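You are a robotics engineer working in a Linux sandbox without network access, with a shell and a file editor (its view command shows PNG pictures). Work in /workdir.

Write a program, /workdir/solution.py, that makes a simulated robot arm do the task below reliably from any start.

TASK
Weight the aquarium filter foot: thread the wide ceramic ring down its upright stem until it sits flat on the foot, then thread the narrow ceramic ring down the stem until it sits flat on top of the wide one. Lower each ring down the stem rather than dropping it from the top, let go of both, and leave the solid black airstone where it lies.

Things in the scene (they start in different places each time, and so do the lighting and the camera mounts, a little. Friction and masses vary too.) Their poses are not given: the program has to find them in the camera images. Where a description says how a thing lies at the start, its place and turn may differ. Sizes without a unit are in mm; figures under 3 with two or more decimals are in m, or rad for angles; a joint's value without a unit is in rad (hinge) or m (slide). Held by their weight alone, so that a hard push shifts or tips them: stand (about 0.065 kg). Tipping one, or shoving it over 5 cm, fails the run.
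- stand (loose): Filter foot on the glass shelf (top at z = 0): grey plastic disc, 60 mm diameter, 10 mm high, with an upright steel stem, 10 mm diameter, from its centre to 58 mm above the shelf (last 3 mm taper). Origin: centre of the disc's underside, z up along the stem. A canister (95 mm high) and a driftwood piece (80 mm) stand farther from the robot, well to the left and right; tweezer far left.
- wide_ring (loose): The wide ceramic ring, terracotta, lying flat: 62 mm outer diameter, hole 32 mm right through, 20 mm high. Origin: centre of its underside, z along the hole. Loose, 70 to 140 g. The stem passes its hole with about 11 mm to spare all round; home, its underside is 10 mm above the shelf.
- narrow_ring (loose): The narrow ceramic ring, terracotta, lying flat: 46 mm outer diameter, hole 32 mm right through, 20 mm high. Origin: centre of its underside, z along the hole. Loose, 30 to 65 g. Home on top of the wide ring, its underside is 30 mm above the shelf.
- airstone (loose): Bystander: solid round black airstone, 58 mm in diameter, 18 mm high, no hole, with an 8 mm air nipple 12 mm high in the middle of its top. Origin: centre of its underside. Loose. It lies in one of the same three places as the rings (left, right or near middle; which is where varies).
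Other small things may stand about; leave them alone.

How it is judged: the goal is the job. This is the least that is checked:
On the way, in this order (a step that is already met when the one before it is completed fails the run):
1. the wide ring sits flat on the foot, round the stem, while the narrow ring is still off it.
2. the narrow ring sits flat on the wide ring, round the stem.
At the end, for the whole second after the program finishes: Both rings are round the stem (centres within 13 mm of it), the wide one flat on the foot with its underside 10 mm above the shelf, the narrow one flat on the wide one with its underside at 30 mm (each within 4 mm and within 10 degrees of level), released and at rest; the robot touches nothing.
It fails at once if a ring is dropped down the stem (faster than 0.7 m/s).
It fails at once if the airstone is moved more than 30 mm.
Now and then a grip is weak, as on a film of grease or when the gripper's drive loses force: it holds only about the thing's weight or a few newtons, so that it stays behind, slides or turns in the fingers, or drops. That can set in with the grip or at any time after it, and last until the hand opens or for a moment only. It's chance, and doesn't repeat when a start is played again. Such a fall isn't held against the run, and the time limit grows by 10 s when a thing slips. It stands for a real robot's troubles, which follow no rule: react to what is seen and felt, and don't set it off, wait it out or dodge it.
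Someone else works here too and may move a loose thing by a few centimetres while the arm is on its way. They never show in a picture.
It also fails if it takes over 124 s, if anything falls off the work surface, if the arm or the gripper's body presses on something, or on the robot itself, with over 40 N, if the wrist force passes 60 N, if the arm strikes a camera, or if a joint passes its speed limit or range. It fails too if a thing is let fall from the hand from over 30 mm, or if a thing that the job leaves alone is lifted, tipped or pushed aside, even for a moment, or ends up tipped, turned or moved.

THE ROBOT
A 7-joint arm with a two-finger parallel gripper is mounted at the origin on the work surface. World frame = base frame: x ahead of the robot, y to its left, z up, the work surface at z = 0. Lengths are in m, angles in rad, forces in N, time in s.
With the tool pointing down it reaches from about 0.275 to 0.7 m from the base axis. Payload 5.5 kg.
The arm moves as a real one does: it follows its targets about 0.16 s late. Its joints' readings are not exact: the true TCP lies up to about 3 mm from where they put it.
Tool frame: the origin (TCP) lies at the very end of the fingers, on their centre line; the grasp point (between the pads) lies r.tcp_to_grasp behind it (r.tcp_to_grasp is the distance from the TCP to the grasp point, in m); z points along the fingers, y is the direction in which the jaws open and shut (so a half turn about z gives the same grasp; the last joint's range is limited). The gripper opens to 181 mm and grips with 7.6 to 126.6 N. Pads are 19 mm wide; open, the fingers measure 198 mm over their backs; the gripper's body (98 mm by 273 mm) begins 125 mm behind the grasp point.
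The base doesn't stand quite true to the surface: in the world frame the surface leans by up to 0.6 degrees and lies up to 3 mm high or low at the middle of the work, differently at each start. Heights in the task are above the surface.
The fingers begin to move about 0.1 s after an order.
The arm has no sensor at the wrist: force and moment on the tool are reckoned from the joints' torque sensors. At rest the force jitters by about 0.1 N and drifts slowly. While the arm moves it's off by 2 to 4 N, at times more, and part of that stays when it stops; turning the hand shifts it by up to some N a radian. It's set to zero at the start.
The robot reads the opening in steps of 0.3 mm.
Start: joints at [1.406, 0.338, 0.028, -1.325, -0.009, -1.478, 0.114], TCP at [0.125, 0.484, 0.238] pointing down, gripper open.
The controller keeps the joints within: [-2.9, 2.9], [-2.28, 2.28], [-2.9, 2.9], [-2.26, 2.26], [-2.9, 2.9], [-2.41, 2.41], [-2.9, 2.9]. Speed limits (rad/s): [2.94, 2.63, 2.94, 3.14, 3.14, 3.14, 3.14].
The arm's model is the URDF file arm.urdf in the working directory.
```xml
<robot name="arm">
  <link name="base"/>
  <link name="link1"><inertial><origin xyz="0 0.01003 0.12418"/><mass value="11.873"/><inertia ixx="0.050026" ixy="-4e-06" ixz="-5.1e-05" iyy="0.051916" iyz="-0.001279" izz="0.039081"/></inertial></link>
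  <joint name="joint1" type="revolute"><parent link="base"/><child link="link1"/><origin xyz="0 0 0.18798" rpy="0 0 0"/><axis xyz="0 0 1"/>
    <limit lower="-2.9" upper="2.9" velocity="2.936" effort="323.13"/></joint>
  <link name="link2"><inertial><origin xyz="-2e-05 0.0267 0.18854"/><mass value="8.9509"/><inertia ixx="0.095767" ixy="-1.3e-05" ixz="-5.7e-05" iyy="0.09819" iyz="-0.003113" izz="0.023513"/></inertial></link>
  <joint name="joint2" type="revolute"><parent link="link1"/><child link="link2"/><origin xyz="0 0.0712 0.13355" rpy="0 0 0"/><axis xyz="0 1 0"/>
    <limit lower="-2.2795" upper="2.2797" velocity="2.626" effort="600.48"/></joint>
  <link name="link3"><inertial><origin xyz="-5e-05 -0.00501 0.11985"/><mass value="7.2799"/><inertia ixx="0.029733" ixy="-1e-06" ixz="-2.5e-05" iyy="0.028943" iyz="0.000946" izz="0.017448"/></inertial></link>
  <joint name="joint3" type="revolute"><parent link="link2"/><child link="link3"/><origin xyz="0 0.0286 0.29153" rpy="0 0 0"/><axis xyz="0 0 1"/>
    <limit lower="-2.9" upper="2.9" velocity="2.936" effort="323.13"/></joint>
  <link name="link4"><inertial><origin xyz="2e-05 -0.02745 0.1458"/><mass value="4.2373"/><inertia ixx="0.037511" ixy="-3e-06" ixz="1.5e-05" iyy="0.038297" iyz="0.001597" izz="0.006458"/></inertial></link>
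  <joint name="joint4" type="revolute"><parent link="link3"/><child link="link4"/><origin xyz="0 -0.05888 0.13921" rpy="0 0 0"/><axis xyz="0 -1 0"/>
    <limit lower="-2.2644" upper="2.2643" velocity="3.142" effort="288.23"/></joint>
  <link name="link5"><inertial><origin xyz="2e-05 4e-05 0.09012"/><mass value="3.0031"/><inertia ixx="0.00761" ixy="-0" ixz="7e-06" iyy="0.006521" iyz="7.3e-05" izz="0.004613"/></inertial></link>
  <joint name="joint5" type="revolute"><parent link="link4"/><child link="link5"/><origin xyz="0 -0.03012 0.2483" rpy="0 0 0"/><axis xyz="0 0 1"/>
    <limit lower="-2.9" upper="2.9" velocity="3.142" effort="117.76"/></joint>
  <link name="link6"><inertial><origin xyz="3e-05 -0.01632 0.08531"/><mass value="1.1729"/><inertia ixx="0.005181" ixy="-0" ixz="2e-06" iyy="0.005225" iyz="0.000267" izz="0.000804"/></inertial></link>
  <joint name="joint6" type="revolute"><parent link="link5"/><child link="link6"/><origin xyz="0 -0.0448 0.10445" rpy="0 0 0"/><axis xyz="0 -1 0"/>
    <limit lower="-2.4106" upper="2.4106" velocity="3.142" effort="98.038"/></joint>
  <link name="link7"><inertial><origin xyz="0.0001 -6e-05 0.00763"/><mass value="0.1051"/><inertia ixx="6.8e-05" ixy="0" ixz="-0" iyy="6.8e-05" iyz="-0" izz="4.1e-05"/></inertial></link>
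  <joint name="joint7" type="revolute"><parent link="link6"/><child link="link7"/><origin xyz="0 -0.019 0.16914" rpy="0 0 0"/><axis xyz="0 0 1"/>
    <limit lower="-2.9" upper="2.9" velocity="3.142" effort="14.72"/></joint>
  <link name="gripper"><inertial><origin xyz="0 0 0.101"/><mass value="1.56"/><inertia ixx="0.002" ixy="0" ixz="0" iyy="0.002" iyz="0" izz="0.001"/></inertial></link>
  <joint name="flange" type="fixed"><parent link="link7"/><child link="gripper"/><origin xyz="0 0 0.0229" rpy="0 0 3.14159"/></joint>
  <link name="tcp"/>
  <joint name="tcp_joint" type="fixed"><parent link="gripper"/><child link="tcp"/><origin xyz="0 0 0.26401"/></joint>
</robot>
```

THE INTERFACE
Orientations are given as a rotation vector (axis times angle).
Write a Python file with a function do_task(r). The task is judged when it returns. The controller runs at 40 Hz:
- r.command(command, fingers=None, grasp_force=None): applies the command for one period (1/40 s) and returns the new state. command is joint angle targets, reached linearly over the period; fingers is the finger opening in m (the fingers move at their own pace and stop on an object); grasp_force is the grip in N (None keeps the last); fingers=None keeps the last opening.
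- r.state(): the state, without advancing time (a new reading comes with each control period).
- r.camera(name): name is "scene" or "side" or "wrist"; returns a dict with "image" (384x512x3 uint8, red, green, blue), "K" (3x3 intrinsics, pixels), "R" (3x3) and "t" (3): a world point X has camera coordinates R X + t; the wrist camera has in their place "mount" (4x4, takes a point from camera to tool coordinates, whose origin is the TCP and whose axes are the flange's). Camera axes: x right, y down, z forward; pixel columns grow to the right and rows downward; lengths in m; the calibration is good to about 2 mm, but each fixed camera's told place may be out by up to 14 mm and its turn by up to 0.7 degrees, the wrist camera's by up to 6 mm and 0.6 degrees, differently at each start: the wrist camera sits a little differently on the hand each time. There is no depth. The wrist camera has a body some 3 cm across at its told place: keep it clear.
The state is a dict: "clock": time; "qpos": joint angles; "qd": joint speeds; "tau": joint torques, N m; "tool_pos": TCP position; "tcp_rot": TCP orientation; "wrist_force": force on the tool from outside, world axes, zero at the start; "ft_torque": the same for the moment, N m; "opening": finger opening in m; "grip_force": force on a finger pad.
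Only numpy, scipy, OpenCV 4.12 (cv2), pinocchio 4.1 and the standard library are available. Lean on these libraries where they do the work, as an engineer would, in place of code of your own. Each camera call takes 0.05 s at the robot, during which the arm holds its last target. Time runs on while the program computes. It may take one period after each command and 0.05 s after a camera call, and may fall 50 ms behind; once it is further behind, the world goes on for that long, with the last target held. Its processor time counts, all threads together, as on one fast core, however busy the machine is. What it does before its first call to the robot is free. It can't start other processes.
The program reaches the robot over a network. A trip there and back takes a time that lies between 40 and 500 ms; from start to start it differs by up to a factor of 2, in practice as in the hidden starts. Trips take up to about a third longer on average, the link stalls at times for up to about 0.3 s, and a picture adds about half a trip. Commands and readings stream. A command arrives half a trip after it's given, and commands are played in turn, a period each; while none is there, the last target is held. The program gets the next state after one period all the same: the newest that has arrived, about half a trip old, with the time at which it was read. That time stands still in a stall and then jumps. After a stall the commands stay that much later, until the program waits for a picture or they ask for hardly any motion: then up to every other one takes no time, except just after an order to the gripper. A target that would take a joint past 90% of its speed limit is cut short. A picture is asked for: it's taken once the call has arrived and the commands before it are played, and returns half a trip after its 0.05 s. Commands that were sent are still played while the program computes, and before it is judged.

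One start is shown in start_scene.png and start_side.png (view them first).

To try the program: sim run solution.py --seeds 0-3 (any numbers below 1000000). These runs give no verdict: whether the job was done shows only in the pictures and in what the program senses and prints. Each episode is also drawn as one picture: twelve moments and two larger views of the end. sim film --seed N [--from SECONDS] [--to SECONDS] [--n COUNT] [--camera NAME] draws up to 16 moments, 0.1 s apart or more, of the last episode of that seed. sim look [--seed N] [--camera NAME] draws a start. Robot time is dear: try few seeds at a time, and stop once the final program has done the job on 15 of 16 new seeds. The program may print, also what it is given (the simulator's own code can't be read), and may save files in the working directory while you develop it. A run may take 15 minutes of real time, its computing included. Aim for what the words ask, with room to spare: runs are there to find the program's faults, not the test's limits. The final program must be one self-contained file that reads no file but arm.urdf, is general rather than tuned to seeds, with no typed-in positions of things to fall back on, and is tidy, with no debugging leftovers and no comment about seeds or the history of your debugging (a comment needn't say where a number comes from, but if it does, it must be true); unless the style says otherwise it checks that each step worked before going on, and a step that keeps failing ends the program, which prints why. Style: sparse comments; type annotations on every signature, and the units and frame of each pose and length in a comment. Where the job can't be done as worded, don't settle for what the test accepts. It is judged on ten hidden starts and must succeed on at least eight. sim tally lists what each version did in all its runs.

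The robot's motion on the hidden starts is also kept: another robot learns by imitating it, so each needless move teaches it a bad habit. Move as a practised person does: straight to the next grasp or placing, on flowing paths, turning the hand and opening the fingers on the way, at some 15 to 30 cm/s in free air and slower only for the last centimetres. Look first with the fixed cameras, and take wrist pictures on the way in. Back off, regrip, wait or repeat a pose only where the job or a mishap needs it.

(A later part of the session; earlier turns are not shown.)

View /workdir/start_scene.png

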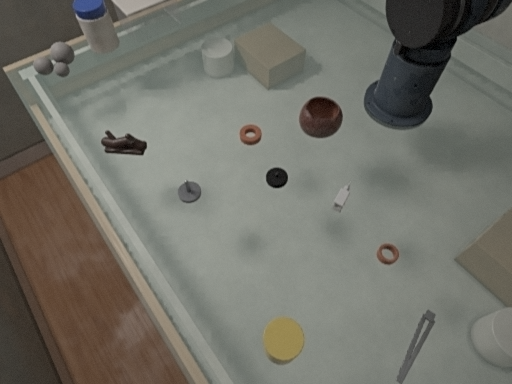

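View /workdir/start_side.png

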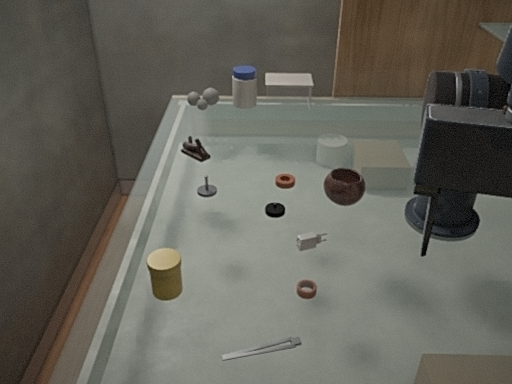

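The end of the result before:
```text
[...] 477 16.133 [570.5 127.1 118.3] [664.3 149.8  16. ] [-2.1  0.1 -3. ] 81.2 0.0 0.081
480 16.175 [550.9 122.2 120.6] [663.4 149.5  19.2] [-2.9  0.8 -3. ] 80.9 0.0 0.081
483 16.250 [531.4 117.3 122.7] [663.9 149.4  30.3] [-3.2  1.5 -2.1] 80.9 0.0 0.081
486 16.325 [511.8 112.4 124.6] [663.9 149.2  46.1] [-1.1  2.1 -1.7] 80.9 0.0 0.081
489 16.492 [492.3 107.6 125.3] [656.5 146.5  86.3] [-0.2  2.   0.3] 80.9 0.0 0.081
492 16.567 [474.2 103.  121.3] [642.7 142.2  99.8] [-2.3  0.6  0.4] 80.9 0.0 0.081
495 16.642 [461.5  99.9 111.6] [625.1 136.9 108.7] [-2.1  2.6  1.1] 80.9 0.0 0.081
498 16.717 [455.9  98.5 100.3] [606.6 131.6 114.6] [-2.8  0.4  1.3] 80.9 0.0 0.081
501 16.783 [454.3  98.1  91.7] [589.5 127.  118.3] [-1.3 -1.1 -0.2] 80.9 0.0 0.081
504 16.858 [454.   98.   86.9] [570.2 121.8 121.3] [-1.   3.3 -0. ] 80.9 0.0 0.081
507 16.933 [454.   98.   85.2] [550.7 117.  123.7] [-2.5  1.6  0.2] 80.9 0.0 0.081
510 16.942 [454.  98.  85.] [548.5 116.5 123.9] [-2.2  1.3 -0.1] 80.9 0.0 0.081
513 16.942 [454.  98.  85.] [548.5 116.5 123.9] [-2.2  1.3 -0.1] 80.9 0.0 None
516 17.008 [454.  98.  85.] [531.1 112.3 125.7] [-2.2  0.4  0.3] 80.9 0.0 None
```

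```bash
cd /workdir; cat > solution.py <<'E'
"""Thread the wide and then the narrow ceramic ring down the stem of the filter foot.

Lengths are in m, angles in rad, forces in N and times in s. Positions are in the
world (base) frame unless a comment names another frame; pixels are (column, row).
"""
from __future__ import annotations

from dataclasses import dataclass
from typing import Any, Callable, NamedTuple

import cv2
import numpy as np
import pinocchio as pin
from scipy.ndimage import gaussian_filter1d, map_coordinates, uniform_filter1d
from scipy.optimize import least_squares
from scipy.spatial.distance import cdist
from scipy.spatial.transform import Rotation

Array = np.ndarray
Edges = tuple[Array, Array, Array]  # points (m), tangents, outward directions; body frame


@dataclass(frozen=True)
class Shape:
    """An upright cylinder. Its position is the centre of its underside."""

    name: str
    radius: float  # m
    height: float  # m
    hole: float = 0.0  # radius of the hole, m
    seat: float = 0.0  # height of its underside above the shelf when home, m


WIDE = Shape("wide ring", 0.031, 0.020, 0.016, 0.010)
NARROW = Shape("narrow ring", 0.023, 0.020, 0.016, 0.030)
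FOOT = Shape("foot", 0.030, 0.010)
STEM_TOP = 0.058  # above the shelf, m

UP = np.array([0.0, 0.0, 1.0])
FLAT = np.array([1.0, 1.0, 0.0])
REACH = (0.26, 0.745)  # from the base axis with the hand down and low, m
PERIOD = 1 / 40  # s
SPEED = 0.27  # m/s
ACCELERATION = 0.7  # m/s^2
JOINT_SPEED = 1.3  # rad/s
LOOK_HEIGHT = 0.085  # TCP above the shelf for wrist pictures, clear of the stem, m
CLEAR_HEIGHT = 0.130  # TCP above the shelf, clear of the tall things, m
STAND_OFF = 0.070  # short of the stem, where the held ring does not hide the foot, m
TIP_HEIGHT = 0.006  # fingertips above the underside of a gripped ring, m
JAW_ROOM = 0.034  # opening beyond a ring's diameter, m
GRIP = 12.0  # N; light, so that a ring slides in the pads before it presses hard
TOUCH = 4.5  # N
BLOCKED = 9.0  # N
ATTEMPTS = 5


class Mishap(Exception):
    """A step did not work and may be tried again."""


class Failure(Exception):
    """The job cannot go on."""


def gap(a: Array, b: Array) -> float:
    """Horizontal distance between two positions, m."""
    return float(np.hypot(*(a - b)[:2]))


def bearing(v: Array) -> float:
    """Direction of a vector about the vertical, rad."""
    return float(np.arctan2(v[1], v[0]))


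def heading(angle: Array | float) -> Array:
    """Horizontal unit vectors at the given bearings, rad."""
    return np.stack([np.cos(angle), np.sin(angle), np.zeros_like(angle)], axis=-1)


def wrap(angle: Array | float) -> Array | float:
    return (angle + np.pi) % (2 * np.pi) - np.pi


def circle(count: int) -> Array:
    return heading(np.arange(count) * 2 * np.pi / count)


def pose_of(position: Array, turn: Array | None = None) -> pin.SE3:
    """Pose from a position (m) and a rotation vector (rad) in the same frame."""
    return pin.SE3(np.eye(3) if turn is None else pin.exp3(turn), np.asarray(position, float))


def transform(pose: pin.SE3, points: Array) -> Array:
    return points @ pose.rotation.T + pose.translation


def lean(pose: pin.SE3) -> float:
    """Angle between a body's z axis and the vertical, rad."""
    return float(np.arccos(min(1.0, abs(pose.rotation[2, 2]))))


# ---------------------------------------------------------------- seeing


class View:
    """A picture and the pose of its camera (camera frame to world frame)."""

    def __init__(self, image: Array, intrinsics: Array, camera: pin.SE3) -> None:
        self.eye = camera.translation
        self.matrix = intrinsics @ camera.inverse().homogeneous[:3]
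        self.rgb = cv2.GaussianBlur(image.astype(np.float32), (0, 0), 0.6) + 8
        self.red = np.log(self.rgb[..., 0] / self.rgb[..., 1])
        self.dark = -np.log(self.rgb[..., 0])
        self.hidden = np.zeros(image.shape[:2], np.uint8)

    def project(self, points: Array) -> Array:
        rays = points @ self.matrix[:, :3].T + self.matrix[:, 3]
        return rays[..., :2] / rays[..., 2:]

    def cast(self, pixels: Array, z: float) -> Array:
        """Where the pixels' rays meet the level plane at height z (m)."""
        rays = np.insert(pixels, 2, 1, axis=-1) @ np.linalg.inv(self.matrix[:, :3]).T
        return self.eye + rays * (z - self.eye[2]) / rays[..., 2:]

    def hide(self, points: Array) -> None:
        """Disregard whatever lies behind the convex hull of the points."""
        hull = cv2.convexHull(np.round(self.project(points)).astype(np.int32))
        cv2.fillConvexPoly(self.hidden, hull, 1)


class Sighting(NamedTuple):
    score: float  # correlation with the shape's silhouette
    position: Array  # m
    contrast: float  # log ratio against the surroundings


def sample(channel: Array, pixels: Array, order: int = 1, outside: float = 0.0) -> Array:
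    return map_coordinates(channel, [pixels[..., 1], pixels[..., 0]], order=order, cval=outside)


def rims(position: Array, radius: float, height: float) -> Array:
    """Bottom and top rim of an upright cylinder, 2 x 32 x 3, m."""
    return position + circle(32) * radius + np.array([[0 * UP], [height * UP]])


def match(view: View, shape: Shape, position: Array) -> Sighting:
    """Slide the shape's silhouette over the picture around a position."""
    frame = view.project(rims(position, shape.radius + 0.012, shape.height)).reshape(-1, 2)
    corner = np.floor(frame.min(axis=0))
    size = (np.ceil(frame.max(axis=0)) - corner + 1).astype(int)

    def fill(points: Array) -> Array:
        mask = np.zeros(size[::-1] * 4, np.uint8)
        fine = (view.project(points.reshape(-1, 3)) - corner) * 4 + 1.5
        return cv2.fillConvexPoly(mask, cv2.convexHull(np.round(fine).astype(np.int32)), 1)

    mask = fill(rims(position, shape.radius, shape.height))
    if shape.hole:
        bottom, top = rims(position, shape.hole, shape.height)
        mask -= fill(bottom) & fill(top)
    template = cv2.resize(mask.astype(np.float32), tuple(size), interpolation=cv2.INTER_AREA)
    template = cv2.GaussianBlur(template, (0, 0), 0.9)
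    slack = max(3, int(size.max()) // 8)
    patch = cv2.getRectSubPix(view.red if shape.hole else view.dark,
                              tuple(size + 2 * slack), tuple(corner + (size - 1) / 2))
    _, score, _, (u, v) = cv2.minMaxLoc(cv2.matchTemplate(patch, template, cv2.TM_CCOEFF_NORMED))
    window = patch[v:v + size[1], u:u + size[0]]
    contrast = np.median(window[template > 0.8 * template.max()]) - np.median(window[template < 0.1])
    pixel = view.project(position) + (u - slack, v - slack)
    return Sighting(score, view.cast(pixel, position[2]), float(contrast))


def search(view: View, shape: Shape, centre: Array, span: float) -> list[Sighting]:
    """Things like the shape within span (m) of centre and at its height, best first."""
    cell = 0.002  # of the picture's top view, m
    margin = round((shape.radius + 0.012) / cell)
    half = round(span / cell) + margin
    x, y, z = centre + (-half * cell, -half * cell, shape.height / 2)
    plane = view.matrix @ np.array([[cell, 0, x], [0, cell, y], [0, 0, z], [0, 0, 1]])
    top = cv2.warpPerspective(view.red if shape.hole else view.dark, plane, (2 * half + 1,) * 2,
                              flags=cv2.INTER_LINEAR | cv2.WARP_INVERSE_MAP,
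                              borderMode=cv2.BORDER_REPLICATE)
    radii = np.hypot(*np.mgrid[-margin:margin + 1, -margin:margin + 1]) * cell
    disc = ((radii <= shape.radius) & (radii >= 0.8 * shape.hole)).astype(np.float32)
    balanced = disc / disc.sum() - (1 - disc) / (1 - disc).sum()
    scores = cv2.matchTemplate(top, disc, cv2.TM_CCOEFF_NORMED)
    scores *= np.clip(cv2.matchTemplate(top, balanced, cv2.TM_CCORR) / 0.12, 0, 1)

    found: list[Sighting] = []
    for _ in range(12):
        _, score, _, peak = cv2.minMaxLoc(scores)
        if score < 0.3:
            break
        cv2.circle(scores, peak, 12, 0, -1)
        position = centre + np.append(np.array(peak) - half + margin, 0) * cell
        face = view.project(position + circle(16) * (shape.radius - 0.004) + UP * shape.height)
        is_red = np.median(sample(view.red, face)) > 0.12
        if is_red != bool(shape.hole) or sample(view.hidden, face, 0, 1).mean() > 0.5:
            continue
        seen = match(view, shape, position)
        if (seen.score > 0.6 and seen.contrast > (0.08 if shape.hole else 0.17)
                and REACH[0] - 0.03 < np.hypot(*seen.position[:2]) < REACH[1] + 0.03):
            found.append(seen)
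    found.sort(key=lambda seen: -seen.score)
    return [seen for i, seen in enumerate(found)
            if all(gap(seen.position, better.position) > 0.03 for better in found[:i])]


def search_shelf(views: list[View], shape: Shape) -> list[Sighting]:
    """Search all of the reach in the two fixed views; what both show ranks first."""
    first, second = (search(view, shape, np.array([REACH[1] / 2, 0, 0]), 0.55) for view in views)
    found = []
    for a in first:
        b = next((b for b in second if gap(a.position, b.position) < 0.045), None)
        if b is None:
            found.append(a._replace(score=a.score - 0.15))
        else:
            found.append(Sighting((a.score + b.score) / 2, (2 * a.position + b.position) / 3,
                                  max(a.contrast, b.contrast)))
    found += [b._replace(score=b.score - 0.15) for b in second
              if all(gap(a.position, b.position) >= 0.045 for a in first)]
    return sorted((seen for seen in found if seen.score > 0.7), key=lambda seen: -seen.score)


def clutter(view: View) -> Array:
    """Points on the sharp outlines of whatever stands on the shelf (shadows are soft), m."""
    grey = np.clip(-view.dark * 100 - 330, 0, 255).astype(np.uint8)
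    edges = cv2.Canny(cv2.GaussianBlur(grey, (0, 0), 0.8), 16, 26, L2gradient=True)
    edges[view.hidden > 0] = 0
    return view.cast(np.argwhere(edges)[::2, ::-1].astype(float), 0.01)


def outline(shape: Shape, eye: Array, with_hole: bool) -> Edges:
    """The shape's silhouette as seen from eye (m, in the shape's frame)."""
    radial = circle(64)
    tangent = np.cross(UP, radial)
    facing = radial @ eye
    points = radial * shape.radius + np.outer(facing < shape.radius, UP * shape.height)
    if not with_hole:
        return points, tangent, radial
    on_top = facing > shape.hole
    inner = radial * shape.hole + np.outer(on_top, UP * shape.height)
    other_end = inner + (eye - inner) * (np.where(on_top, -1, 1) * shape.height / (eye[2] - inner[:, 2]))[:, None]
    clear = np.hypot(*other_end[:, :2].T) < shape.hole + 0.0003
    return (np.vstack([points, inner[clear]]), np.vstack([tangent, tangent[clear]]),
            np.vstack([radial, -radial[clear]]))


def register(view: View, edges: Callable[[pin.SE3], Edges], start: pin.SE3, doubt: Array,
             red: bool, reaches: tuple[float, ...] = (5, 3, 2)) -> tuple[pin.SE3, float]:
    """Fit the outline of a dark body to the picture's edges.

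    doubt holds the standard deviations of the start pose along (m) and about (rad) the
    body's axes, red tells the body's colour and reaches the search distances in pixels.
    Returns the body's pose and the share of its outline that was matched.
    """
    light = view.rgb[..., 1]
    change = np.zeros(6)

    def moved(x: Array) -> pin.SE3:
        return start * pose_of((x * doubt)[:3], (x * doubt)[3:])

    for reach in reaches:
        pose = moved(change)
        points, tangents, outward = edges(pose)
        pixels = view.project(transform(pose, points))
        along = view.project(transform(pose, points + 1e-4 * tangents)) - pixels
        away = view.project(transform(pose, points + 1e-4 * outward)) - pixels
        normals = along[:, ::-1] * (1, -1) / np.linalg.norm(along, axis=1, keepdims=True)
        normals *= np.sign(np.sum(normals * away, axis=1, keepdims=True))

        steps = np.arange(-reach - 2, reach + 2.01, 0.25)
        profiles = sample(light, pixels[:, None] + steps[:, None] * normals[:, None])
        slopes = gaussian_filter1d(profiles, 2.5, order=1, axis=1)[:, 8:-8] * 4
        peaks = slopes.argmax(axis=1)
        hits = pixels + steps[8:-8][peaks, None] * normals
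        good = ((slopes.max(axis=1) > 4) & (peaks > 0) & (peaks < slopes.shape[1] - 1)
                & (sample(view.hidden, hits + normals, 0, 1) == 0)
                & ((sample(view.red, hits - 2.5 * normals) > 0.1) == red))
        if good.sum() < 10:
            return pose, 0.0

        def misfit(x: Array) -> Array:
            offsets = view.project(transform(moved(x), points[good])) - hits[good]
            return np.sum(offsets * normals[good], axis=1)

        def residuals(x: Array) -> Array:
            errors = misfit(x) / 0.6
            return np.append(errors / (1 + errors ** 2 / 2) ** 0.25, x)

        change = least_squares(residuals, change, method="lm", ftol=1e-4, xtol=1e-4).x
    return moved(change), float(np.sum(np.abs(misfit(change)) < 0.8) / len(points))


def fit(view: View, shape: Shape, start: pin.SE3, rise: float, tilt: float = 0.0,
        with_hole: bool = False) -> tuple[pin.SE3, float]:
    """Refine a shape's pose; its height is in doubt by rise (m), its axis by tilt (rad)."""
    def edges(pose: pin.SE3) -> Edges:
        return outline(shape, pose.actInv(view.eye), with_hole)

    return register(view, edges, start, np.array([0.02, 0.02, rise, tilt, tilt, 0]), bool(shape.hole))


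def finger_edges(opening: float) -> Edges:
    """The pads' outline as the wrist camera sees it (m, tool frame)."""
    x, y, z = np.eye(3)
    rows = []
    for side in (-y, y):
        face = side * opening / 2
        rows += [(face + x * across, x, -side) for across in np.linspace(-0.005, 0.006, 12)]
        for back in np.linspace(0.006, 0.045, 14):
            rows.append((face - 0.0095 * x - back * z, z, -x))
            rows.append((face + 0.0095 * x + 0.0075 * side - back * z, z, x))
    return tuple(np.array(column) for column in zip(*rows))


def calibrate_mount(picture: dict[str, Any], opening: float) -> pin.SE3:
    """The wrist camera's pose in the tool frame, corrected by where it sees the fingers."""
    told = pin.SE3(np.array(picture["mount"]))
    view = View(picture["image"], picture["K"], told)
    points, tangents, outward = finger_edges(opening)

    def darkness(shift: Array) -> float:
        inner, outer = (view.project(points + shift + outward * d) for d in (-0.002, 0.002))
        return float(np.sum(sample(view.dark, inner) - sample(view.dark, outer)))

    grid = np.arange(-0.010, 0.0101, 0.002)
    shift = max((np.array([a, b, 0]) for a in grid for b in grid), key=darkness)
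    hand, share = register(view, lambda _: (points - view.eye, tangents, outward),
                           pose_of(view.eye + shift), np.array([0.004] * 3 + [0.004] * 3),
                           red=False, reaches=(4, 3, 2))
    if share < 0.5:
        print("The fingers are not clear in the wrist picture: keeping the told camera mount.")
        return told
    return (hand * pose_of(-view.eye)).inverse() * told


# ---------------------------------------------------------------- moving


def hand_down(position: Array, yaw: float) -> pin.SE3:
    """Tool pose pointing down, with its x axis (the camera's side) at the bearing yaw."""
    x = heading(yaw)
    return pin.SE3(np.column_stack([x, np.cross(x, UP), -UP]), position)


def rounded(corners: list[Array], blend: float) -> Array:
    """Points 2 mm apart or less on a polyline whose corners are cut by up to blend (m)."""
    path = [corners[0][None]]
    t = np.linspace(0, 1, 25)[:, None]
    for i in range(1, len(corners) - 1):
        ends = []
        for j in (i - 1, i + 1):
            leg = corners[j] - corners[i]
            share = 0.95 if j in (0, len(corners) - 1) else 0.5
            ends.append(corners[i] + leg * min(share, blend / max(np.linalg.norm(leg), 1e-9)))
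        path.append((1 - t) ** 2 * ends[0] + 2 * t * (1 - t) * corners[i] + t ** 2 * ends[1])
    points = np.vstack(path + [corners[-1][None]])
    run = np.append(0, np.cumsum(np.linalg.norm(np.diff(points, axis=0), axis=1)))
    even = np.linspace(0, run[-1], max(20, int(run[-1] / 0.002) + 2))
    return np.column_stack([np.interp(even, run, column) for column in points.T])


class Arm:
    """Streams joint targets for paths of the downward-pointing hand."""

    def __init__(self, robot: Any) -> None:
        self.robot = robot
        self.model = pin.buildModelFromUrdf("arm.urdf")
        self.data = self.model.createData()
        self.tcp = self.model.getFrameId("tcp")
        self.state = robot.state()
        self.q = np.array(self.state["qpos"])  # the latest target
        self.last_q = self.q
        self.mount: pin.SE3 | None = None  # wrist camera frame to tool frame

    def forward(self, q: Array) -> pin.SE3:
        pin.framesForwardKinematics(self.model, self.data, q)
        return self.data.oMf[self.tcp].copy()

    @property
    def position(self) -> Array:
        """The TCP's latest target, m."""
        return self.forward(self.q).translation

    @property
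    def yaw(self) -> float:
        """The target bearing of the tool's x axis, within a half turn of the arm's own, rad."""
        pose = self.forward(self.q)
        own = bearing(pose.translation)
        return own + wrap(bearing(pose.rotation[:, 0]) - own)

    @property
    def measured(self) -> pin.SE3:
        return pose_of(self.state["tool_pos"], np.array(self.state["tcp_rot"]))

    def solve(self, goal: pin.SE3, q: Array) -> Array:
        free = [0, 1, 3, 4, 5, 6]  # joint 3 stays put, which keeps the elbow up
        q = q.copy()
        for _ in range(20):
            jacobian = pin.computeFrameJacobian(self.model, self.data, q, self.tcp,
                                                pin.LOCAL_WORLD_ALIGNED)[:, free]
            pose = pin.updateFramePlacement(self.model, self.data, self.tcp)
            error = np.append(goal.translation - pose.translation,
                              pin.log3(goal.rotation @ pose.rotation.T))
            if np.abs(error).max() < 2e-5:
                if np.all(np.abs(q) < self.model.upperPositionLimit - 0.03):
                    return q
                break
            q[free] += jacobian.T @ np.linalg.solve(jacobian @ jacobian.T + 1e-6 * np.eye(6), error)
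        raise Failure(f"the hand cannot reach {np.round(goal.translation, 3)}")

    def send(self, q: Array, fingers: float | None = None) -> None:
        self.last_q, self.q = self.q, q
        self.state = self.robot.command(q, fingers=fingers, grasp_force=None if fingers is None else GRIP)

    def wait(self, seconds: float, until: Callable[[], bool] = lambda: False,
             fingers: float | None = None) -> bool:
        """Hold still; tells whether until came true in time."""
        for tick in range(round(seconds / PERIOD)):
            self.send(self.q, fingers if tick == 0 else None)
            if until():
                return True
        return False

    def plan(self, corners: list[Array], yaw: float, blend: float, limit: Callable[[Array], Array],
             turning: tuple[float, float]) -> Array:
        """Joint targets, one per period, along the rounded path from the latest target."""
        path = rounded([self.position, *corners], blend)
        progress = np.linspace(0, 1, len(path))
        turn = np.clip((progress - turning[0]) / (turning[1] - turning[0]), 0, 1)
        yaws = self.yaw + (yaw - self.yaw) * turn ** 2 * (3 - 2 * turn)
        joints = [self.q]
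        for point, angle in zip(path[1:], yaws[1:]):
            joints.append(self.solve(hand_down(point, angle), joints[-1]))
        joints = np.array(joints)

        step = max(np.linalg.norm(np.diff(path, axis=0), axis=1).mean(), 1e-6)
        bend = np.linalg.norm(np.gradient(np.gradient(path, axis=0), axis=0), axis=1) / step ** 2
        swing = np.abs(np.gradient(joints, axis=0)).max(axis=1) / step
        speeds = np.min([limit(path), np.sqrt(1.5 * ACCELERATION / (bend + 1e-6)),
                         JOINT_SPEED / (swing + 1e-6)], axis=0)
        speeds[[0, -1]] = 0
        for order in (range(len(path)), range(len(path) - 1, -1, -1)):
            for a, b in zip(order, order[1:]):
                speeds[b] = min(speeds[b], np.sqrt(speeds[a] ** 2 + 2 * ACCELERATION * step))
        times = np.append(0, np.cumsum(2 * step / (speeds[1:] + speeds[:-1])))
        ticks = np.arange(-2 * PERIOD, times[-1] + 4 * PERIOD, PERIOD)
        targets = np.column_stack([np.interp(ticks, times, column) for column in joints.T])
        return uniform_filter1d(targets, 7, axis=0, mode="nearest")

    def move(self, corners: list[Array], yaw: float | None = None, blend: float = 0.05,
             limit: Callable[[Array], Array] = lambda path: np.full(len(path), SPEED),
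             turning: tuple[float, float] = (0, 1), fingers: float | None = None,
             stop: Callable[[], bool] = lambda: False) -> bool:
        """Follow the corners (m), turning to yaw over the given share of the way.

        limit gives the top speed (m/s) at each path point. Returns False if stop cut the move short.
        """
        targets = self.plan(corners, self.yaw if yaw is None else yaw, blend, limit, turning)
        for i, q in enumerate(targets):
            self.send(q, fingers if i == 0 else None)
            if stop():
                self.brake(targets[i:])
                return False
        return True

    def brake(self, targets: Array) -> None:
        for index in np.cumsum(np.linspace(0.85, 0, 6)):
            self.send(np.array([np.interp(index, np.arange(len(targets)), q) for q in targets.T]))

    def fixed_views(self) -> list[View]:
        pictures = [self.robot.camera(name) for name in ("scene", "side")]
        self.state = self.robot.state()
        return [View(p["image"], p["K"], pin.SE3(np.array(p["R"]), np.array(p["t"])).inverse())
                for p in pictures]

    def calibrate(self) -> None:
        self.mount = calibrate_mount(self.robot.camera("wrist"), self.state["opening"])

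    def wrist_view(self) -> View:
        self.wait(0.2)  # the arm trails its targets
        picture = self.robot.camera("wrist")
        self.state = self.robot.state()
        hand = self.measured
        view = View(picture["image"], picture["K"], hand * self.mount)
        face = self.state["opening"] / 2
        # Boxes round the pads, their carriers and the gripper's body (m, tool frame).
        boxes = [((-0.06, 0.032), (-0.15, 0.15), (-0.15, -0.12))]
        for side in (-1, 1):
            boxes.append(((-0.013, 0.013), (side * (face - 0.003), side * (face + 0.012)), (-0.08, 0.002)))
            boxes.append(((-0.02, 0.016), (side * (face - 0.003), side * (face + 0.024)), (-0.14, -0.068)))
        for box in boxes:
            view.hide(transform(hand, np.stack(np.meshgrid(*box), axis=-1).reshape(-1, 3)))
        return view


# ---------------------------------------------------------------- the job


def slowing(height: float, speed: float, top: float = SPEED) -> Callable[[Array], Array]:
    """A speed limit that eases from top to speed (m/s) as the TCP comes down to height (m)."""
    return lambda path: np.minimum(top, speed + 4.0 * np.maximum(path[:, 2] - height, 0))


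def choose_yaw(position: Array, ring: Shape, obstacles: Array, wish: float,
               within: float = np.pi / 2) -> float:
    """The yaw near wish (rad) that keeps the open fingers round a ring clear of obstacles."""
    own = bearing(position)
    yaws = own + wrap(wish - own) + np.linspace(-within, within, 37)
    yaws = own + np.clip(yaws - own, -2.4, 2.4)  # the last joint's range
    spread = heading(yaws + np.pi / 2) * (ring.radius + JAW_ROOM / 2 + 0.004)
    near = obstacles[np.hypot(*(obstacles - position)[:, :2].T) < 0.12, :2]
    room = np.min([cdist((position + side * spread)[:, :2], near).min(axis=1, initial=0.035)
                   for side in (-1, 1)], axis=0)
    return float(yaws[np.argmax(room - 0.008 * np.abs(wrap(yaws - wish)))])


def apart(points: Array, position: Array, distance: float) -> Array:
    return points[np.hypot(*(points - position)[:, :2].T) > distance]


class Job:
    def __init__(self, robot: Any) -> None:
        self.arm = Arm(robot)
        self.rings: dict[Shape, Array] = {}  # where each ring is thought to be, m
        self.home: set[Shape] = set()
        views = self.arm.fixed_views()
        self.arm.calibrate()
        discs = search_shelf(views, FOOT)[:2]
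        if len(discs) < 2:
            raise Failure("the fixed cameras do not show both the stand and the airstone")
        self.stand = min(discs, key=lambda disc: disc.contrast).position  # the darker is the airstone
        for ring in (WIDE, NARROW):
            if not self.find_on_shelf(views, ring):
                raise Failure(f"the fixed cameras do not show the {ring.name}")
        self.bystanders = clutter(views[0])
        for position in (self.stand, *self.rings.values()):
            self.bystanders = apart(self.bystanders, position, 0.055)

    def run(self) -> None:
        tries = {WIDE: 0, NARROW: 0}
        while NARROW not in self.home:
            ring = NARROW if WIDE in self.home else WIDE
            try:
                view = self.approach(ring)
                if ring in self.home:
                    continue
                tries[ring] += 1
                if tries[ring] > ATTEMPTS:
                    raise Failure(f"the {ring.name} is not home after {ATTEMPTS} tries")
                self.grasp(ring, view)
                self.thread(ring)
            except Mishap as mishap:
                print(f"{ring.name}: {mishap}")

    def obstacles(self, ring: Shape, with_stand: bool = True) -> Array:
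        """Outline points of everything but the ring, m."""
        others = [(position, other.radius) for other, position in self.rings.items()
                  if other is not ring and other not in self.home]
        if with_stand:
            others.append((self.stand, WIDE.radius))
        return np.vstack([self.bystanders] + [p + circle(32) * radius for p, radius in others])

    def find_on_shelf(self, views: list[View], ring: Shape) -> bool:
        for seen in search_shelf(views, ring):
            if ring is WIDE or gap(seen.position, self.rings[WIDE]) > 0.04:
                self.rings[ring] = seen.position
                return True
        return False

    def find_stand(self, view: View) -> bool:
        """Update the stand from a wrist view, and whether the wide ring is on it."""
        discs = [d for d in search(view, FOOT, self.stand, 0.07) if d.score > 0.75 and d.contrast < 1.1]
        for disc in sorted(discs, key=lambda disc: gap(disc.position, self.stand)):
            foot, share = fit(view, FOOT, pose_of(disc.position), 0.004)
            if share > 0.5:
                self.stand = foot.translation
                self.home.clear()
                return True
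        for seen in search(view, WIDE, self.stand + UP * WIDE.seat, 0.07)[:1]:
            ring, share = fit(view, WIDE, pose_of(seen.position), 0.002)
            centre = ring.translation
            hole, around = (np.median(sample(view.dark, view.project(centre + circle(24) * radius + UP * WIDE.height)))
                            for radius in (0.008, 0.045))
            if share < 0.5 or hole < around + 0.15:
                break
            # The foot shows beside the ring only if the ring sits off centre.
            under = centre - UP * WIDE.seat
            starts = [under + offset for offset in circle(6) * 0.007]
            foot, share = max((fit(view, FOOT, pose_of(s), 0.0) for s in starts), key=lambda f: f[1])
            stand = foot.translation if share > 0.2 else under
            if gap(stand, centre) > 0.013:
                break
            self.stand, self.rings[WIDE] = stand, centre
            self.home.add(WIDE)
            return True
        return False

    def find_ring(self, view: View, ring: Shape) -> bool:
        """Update a loose ring from a wrist view."""
        for seen in search(view, ring, self.rings[ring] * FLAT, 0.16):
            if ring is NARROW and gap(seen.position, self.rings[WIDE]) < 0.02:
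                continue
            pose, share = fit(view, ring, pose_of(seen.position), 0.004, with_hole=True)
            if share < 0.8:
                pose, share = fit(view, ring, pose, 0.01, 0.2, with_hole=True)
            if share > 0.45:
                self.rings[ring] = pose.translation
                return True
        return False

    def travel_height(self, goal: Array, ring: Shape) -> float:
        """TCP height (m) for the way to goal: higher where bystanders are near."""
        way = np.linspace(self.arm.position, goal, 20)
        crowded = cdist(way[:, :2], self.bystanders[:, :2]).min(initial=1) < ring.radius + 0.045
        return CLEAR_HEIGHT if crowded else LOOK_HEIGHT + 0.015

    def travel(self, goal: Array, yaw: float, ring: Shape, fingers: float | None = None,
               stop: Callable[[], bool] = lambda: False) -> bool:
        """Rise if low, cross over and come down to goal in one sweep."""
        start = self.arm.position
        height = self.travel_height(goal, ring)
        corners = []
        if gap(start, goal) > 0.02:
            if start[2] < LOOK_HEIGHT - 0.01:
                corners.append(start * FLAT + UP * height)
            middle = (start + goal) / 2 * FLAT
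            nearest = np.linalg.norm(np.linspace(start, goal, 20)[:, :2], axis=1).min()
            if start[2] > CLEAR_HEIGHT and nearest < REACH[0] + 0.08:
                corners.append(middle + heading(bearing(middle)) * 0.1 + UP * (start[2] + height) / 2)
            corners.append(goal + (start - goal) * FLAT * min(0.5, 0.03 / gap(start, goal)))
            corners[-1][2] = height
        low = start[2] < LOOK_HEIGHT - 0.01
        rise = (LOOK_HEIGHT - 0.02 - start[2]) / (gap(start, goal) + height) if low else 0
        return self.arm.move([*corners, goal], yaw, 0.04 if low else 0.2, turning=(max(rise, 0), 1),
                             fingers=fingers, stop=stop)

    def carry_yaw(self, start: Array, yaw: float) -> float:
        """The yaw nearest to the given one with the stand ahead of the camera on the way from start."""
        own = bearing(self.stand)
        way = own + wrap(bearing(self.stand - start) - own)
        return way + float(np.clip(yaw - way, -0.9, 0.9))

    def approach(self, ring: Shape) -> View:
        """Go above the ring and see where it is, or that it is home."""
        for _ in range(4):
            place = self.rings[ring] * FLAT
            at_stand = gap(place, self.stand) < 0.02
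            yaw = self.arm.yaw if at_stand else choose_yaw(
                place, ring, self.obstacles(ring), self.carry_yaw(place, bearing(place)))
            self.travel(place + UP * LOOK_HEIGHT, yaw, ring, fingers=2 * ring.radius + JAW_ROOM)
            view = self.arm.wrist_view()
            by_stand = gap(place, self.stand) < 0.12 and self.find_stand(view)
            if ring in self.home:
                return view
            if self.find_ring(view, ring):
                if gap(self.rings[ring], place) < 0.06:
                    return view
            elif at_stand and by_stand and ring is NARROW and WIDE in self.home and self.felt:
                self.home.add(NARROW)
                return view
            elif not self.find_on_shelf(self.arm.fixed_views(), ring):
                if by_stand and ring is NARROW and WIDE in self.home:
                    self.home.add(NARROW)
                    return view
                self.rings[ring] = self.stand
        raise Failure(f"the {ring.name} is not to be seen lying flat")

    def feel(self) -> Callable[[], float]:
        """A gauge of the upward push on the tool (N) above its median since now."""
        readings: list[float] = []

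        def push() -> float:
            readings.append(self.arm.state["wrist_force"][2])
            return min(readings[-2:]) - float(np.median(readings[-60:]))

        return push

    def holds(self, ring: Shape) -> bool:
        return abs(self.arm.state["opening"] - 2 * ring.radius) < 0.005

    def grasp(self, ring: Shape, view: View) -> None:
        arm = self.arm
        place = self.rings[ring]
        seen = apart(clutter(view), place, ring.radius + 0.01)
        yaw = choose_yaw(place, ring, np.vstack([seen, apart(self.obstacles(ring), place, 0.07)]), arm.yaw)
        goal = place + UP * TIP_HEIGHT
        push = self.feel()
        over = goal + UP * 0.06
        if not arm.move([over, goal], yaw, 0.025, slowing(goal[2], 0.04), (0, 0.5), stop=lambda: push() > BLOCKED):
            raise Mishap("the fingers met something on the way down")
        arm.wait(2.0, lambda: arm.state["grip_force"] > 2 or arm.state["opening"] < 2 * ring.radius - 0.005,
                 fingers=0.0)
        if not self.holds(ring):
            self.release(ring)
            raise Mishap("the fingers did not close on it")

    def release(self, ring: Shape) -> None:
        width = 2 * ring.radius + JAW_ROOM
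        if not self.arm.wait(2.0, lambda: self.arm.state["opening"] > 2 * ring.radius + 0.006, fingers=width):
            raise Failure("the fingers do not open")

    def check_hold(self, ring: Shape) -> None:
        if not self.holds(ring):
            self.rings[ring] = np.array(self.lost_at) * FLAT
            raise Mishap("it slipped from the fingers")

    def slipped(self, ring: Shape) -> bool:
        if self.holds(ring):
            self.lost_at = self.arm.state["tool_pos"]
            return False
        return True

    def thread(self, ring: Shape) -> None:
        arm = self.arm
        source = self.rings[ring]
        self.felt = False
        self.slipped(ring)
        way = heading(bearing(self.stand - source))
        yaw = self.carry_yaw(source, arm.yaw)
        self.travel(self.stand * FLAT - way * STAND_OFF + UP * (LOOK_HEIGHT + 0.01), yaw, ring,
                    stop=lambda: self.slipped(ring))
        self.check_hold(ring)
        view = arm.wrist_view()
        self.slipped(ring)
        self.check_hold(ring)
        hand = arm.measured.translation
        held, share = fit(view, ring, pose_of(hand - UP * TIP_HEIGHT), 0.006, 0.1, with_hole=True)
        print("held", share, (held.translation - hand) * 1e3, np.degrees(lean(held)))
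        view.hide(transform(held, rims(np.zeros(3), ring.radius + 0.002, ring.height).reshape(-1, 3)))
        old = self.stand
        if not self.find_stand(view):
            raise Failure("no stand")
        print("stand", self.stand * 1e3, (self.stand - old) * 1e3, self.home)
        offset = hand - held.act(UP * ring.height / 2) + UP * ring.height / 2
        goal = self.stand + UP * ring.seat + offset
        yaw = arm.yaw
        push = self.feel()
        over = goal * FLAT + UP * arm.position[2]
        clear = arm.move([over, goal + UP * 0.001], yaw, 0.018, slowing(goal[2] + 0.002, 0.012, 0.15),
                         stop=lambda: push() > BLOCKED or self.slipped(ring))
        if clear:
            for depth in np.arange(0.001, -0.008, -0.002 * PERIOD):
                arm.send(arm.solve(hand_down(goal + UP * depth, yaw), arm.q))
                if push() > TOUCH or self.slipped(ring):
                    break
        self.check_hold(ring)
        print("touch", (arm.measured.translation - goal) * 1e3, push())
        self.felt = push() > TOUCH / 2 and abs(arm.measured.translation[2] - goal[2]) < 0.005
        self.release(ring)
        self.rings[ring] = self.stand + UP * ring.seat
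        if self.felt and ring is WIDE:
            self.home.add(WIDE)


def do_task(r: Any) -> None:
    cv2.setNumThreads(1)
    try:
        Job(r).run()
    except Failure as failure:
        print(f"Stopped: {failure}.")
    else:
        print("Both rings are on the stem.")
E
cat > t4.py <<'E'
from solution import *
import solution as S, pickle,glob,time
np.set_printoptions(precision=2,suppress=True,linewidth=200)
D=pickle.load(open(sorted(glob.glob('data/p*'))[0],'rb'))['wrist']
told=pin.SE3(D['mount']); res=[];tips=[]
for s in range(1,31):
    im=cv2.imread(f'looks/wrist_{s}.png')[...,::-1]; t=time.process_time()
    m=calibrate_mount({**D,'image':im},0.181); t=time.process_time()-t
    v=View(im,D['K'],m); p,tg,o=finger_edges(.181)
    px=v.project(p); al=v.project(p+1e-4*tg)-px; n=al[:,::-1]*(1,-1)/np.linalg.norm(al,axis=1,keepdims=True); n*=np.sign(np.sum(n*(v.project(p+1e-4*o)-px),1,keepdims=True))
    st=np.arange(-4,4,.05); sl=gaussian_filter1d(sample(v.rgb[...,1],px[:,None]+st[:,None]*n[:,None]),12,order=1,axis=1)
    res.append(st[sl.argmax(1)]); d=np.r_[(m.translation-told.translation)*1e3,np.degrees(pin.log3(m.rotation@told.rotation.T))]; tips.append(d)
    print(s,d,round(t,3))
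print(np.mean(tips,0),np.std(tips,0))
r=np.median(res,0).reshape(2,-1)
for k in r: print('tip',k[:12],'\nlow',k[12::2],'\nup ',k[13::2])
E
python3 t4.py
```

```text
1 [ 0.71  4.54  1.67 -0.12  0.25  0.18] 0.02
2 [ 2.79 -0.9   0.06  0.13  0.15 -0.45] 0.016
3 [-1.86 -0.12  3.52 -0.18  0.23 -0.13] 0.015
4 [-3.   -0.08 -3.36 -0.2   0.23  0.16] 0.013
5 [-5.98 -0.47 -1.24  0.15  0.2  -0.23] 0.012
6 [-1.33 -1.59  5.33 -0.16  0.26  0.06] 0.013
7 [-1.29  1.31  2.4  -0.1   0.29  0.03] 0.012
8 [-0.33  1.91  2.41  0.08  0.26 -0.41] 0.012
9 [-1.94 -1.91  2.48  0.07  0.15 -0.08] 0.013
10 [ 1.86  4.52 -2.04 -0.16  0.16  0.21] 0.012
11 [ 2.8  -1.95 -0.91  0.14  0.2  -0.26] 0.012
12 [-3.58  1.06  4.67 -0.1   0.28 -0.09] 0.014
13 [-1.63 -2.91  3.58  0.12  0.13 -0.29] 0.013
14 [ 0.75 -0.76  1.75 -0.1   0.18 -0.05] 0.013
15 [-2.    5.78  4.69 -0.12  0.29 -0.11] 0.013
16 [ 1.37  1.06  3.79  0.04  0.29 -0.22] 0.014
17 [-5.36  1.38  4.95  0.17  0.29 -0.39] 0.013
18 [ 1.72 -0.32  4.87  0.08  0.22 -0.33] 0.014
19 [-0.54  3.43  0.83  0.06  0.12 -0.46] 0.013
20 [-1.82 -0.07  3.19 -0.17  0.32  0.01] 0.015
21 [-3.74 -0.61  2.54  0.04  0.25 -0.22] 0.013
22 [ 0.1  -1.24 -1.05 -0.12  0.14 -0.04] 0.012
23 [-0.04 -0.53  5.75  0.08  0.29 -0.32] 0.013
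24 [-6.58  4.79 -0.68 -0.18  0.2   0.06] 0.012
25 [ 0.7   4.16  1.41 -0.22  0.16  0.11] 0.013
26 [ 3.17  2.21  2.27  0.03  0.25 -0.32] 0.013
27 [-2.31 -3.93 -0.75  0.06  0.16 -0.18] 0.012
28 [-4.81  2.56 -1.13  0.02  0.1  -0.21] 0.012
29 [ 1.65 -0.64  3.74 -0.21  0.16  0.16] 0.012
30 [ 0.93  0.3  -1.59 -0.21  0.15  0.02] 0.012
[-0.99  0.7   1.77 -0.04  0.21 -0.13] [2.6  2.39 2.48 0.13 0.06 0.2 ]
tip [ 0.02  0.07  0.05  0.05 -0.   -0.   -0.   -0.   -0.   -0.   -0.05 -0.1 ] 
low [0.05 0.05 0.05 0.1  0.15 0.1  0.1  0.15 0.15 0.17 0.2  0.2  0.2  0.22] 
up  [-0.4  -0.33 -0.23 -0.13 -0.05  0.05  0.1   0.25  0.32  0.42  0.55  0.65  0.75  0.85]
tip [-0.   -0.   -0.03 -0.   -0.03 -0.   -0.05 -0.   -0.   -0.    0.02  0.05] 
low [-0.05 -0.    0.02  0.05  0.05  0.05 -0.03 -0.08 -0.1  -0.15 -0.   -0.15 -0.15 -0.43] 
up  [-0.65 -0.55 -0.5  -0.43 -0.35 -0.3  -0.23 -0.15 -0.05  0.05  0.17  0.3   0.4   0.45]
```

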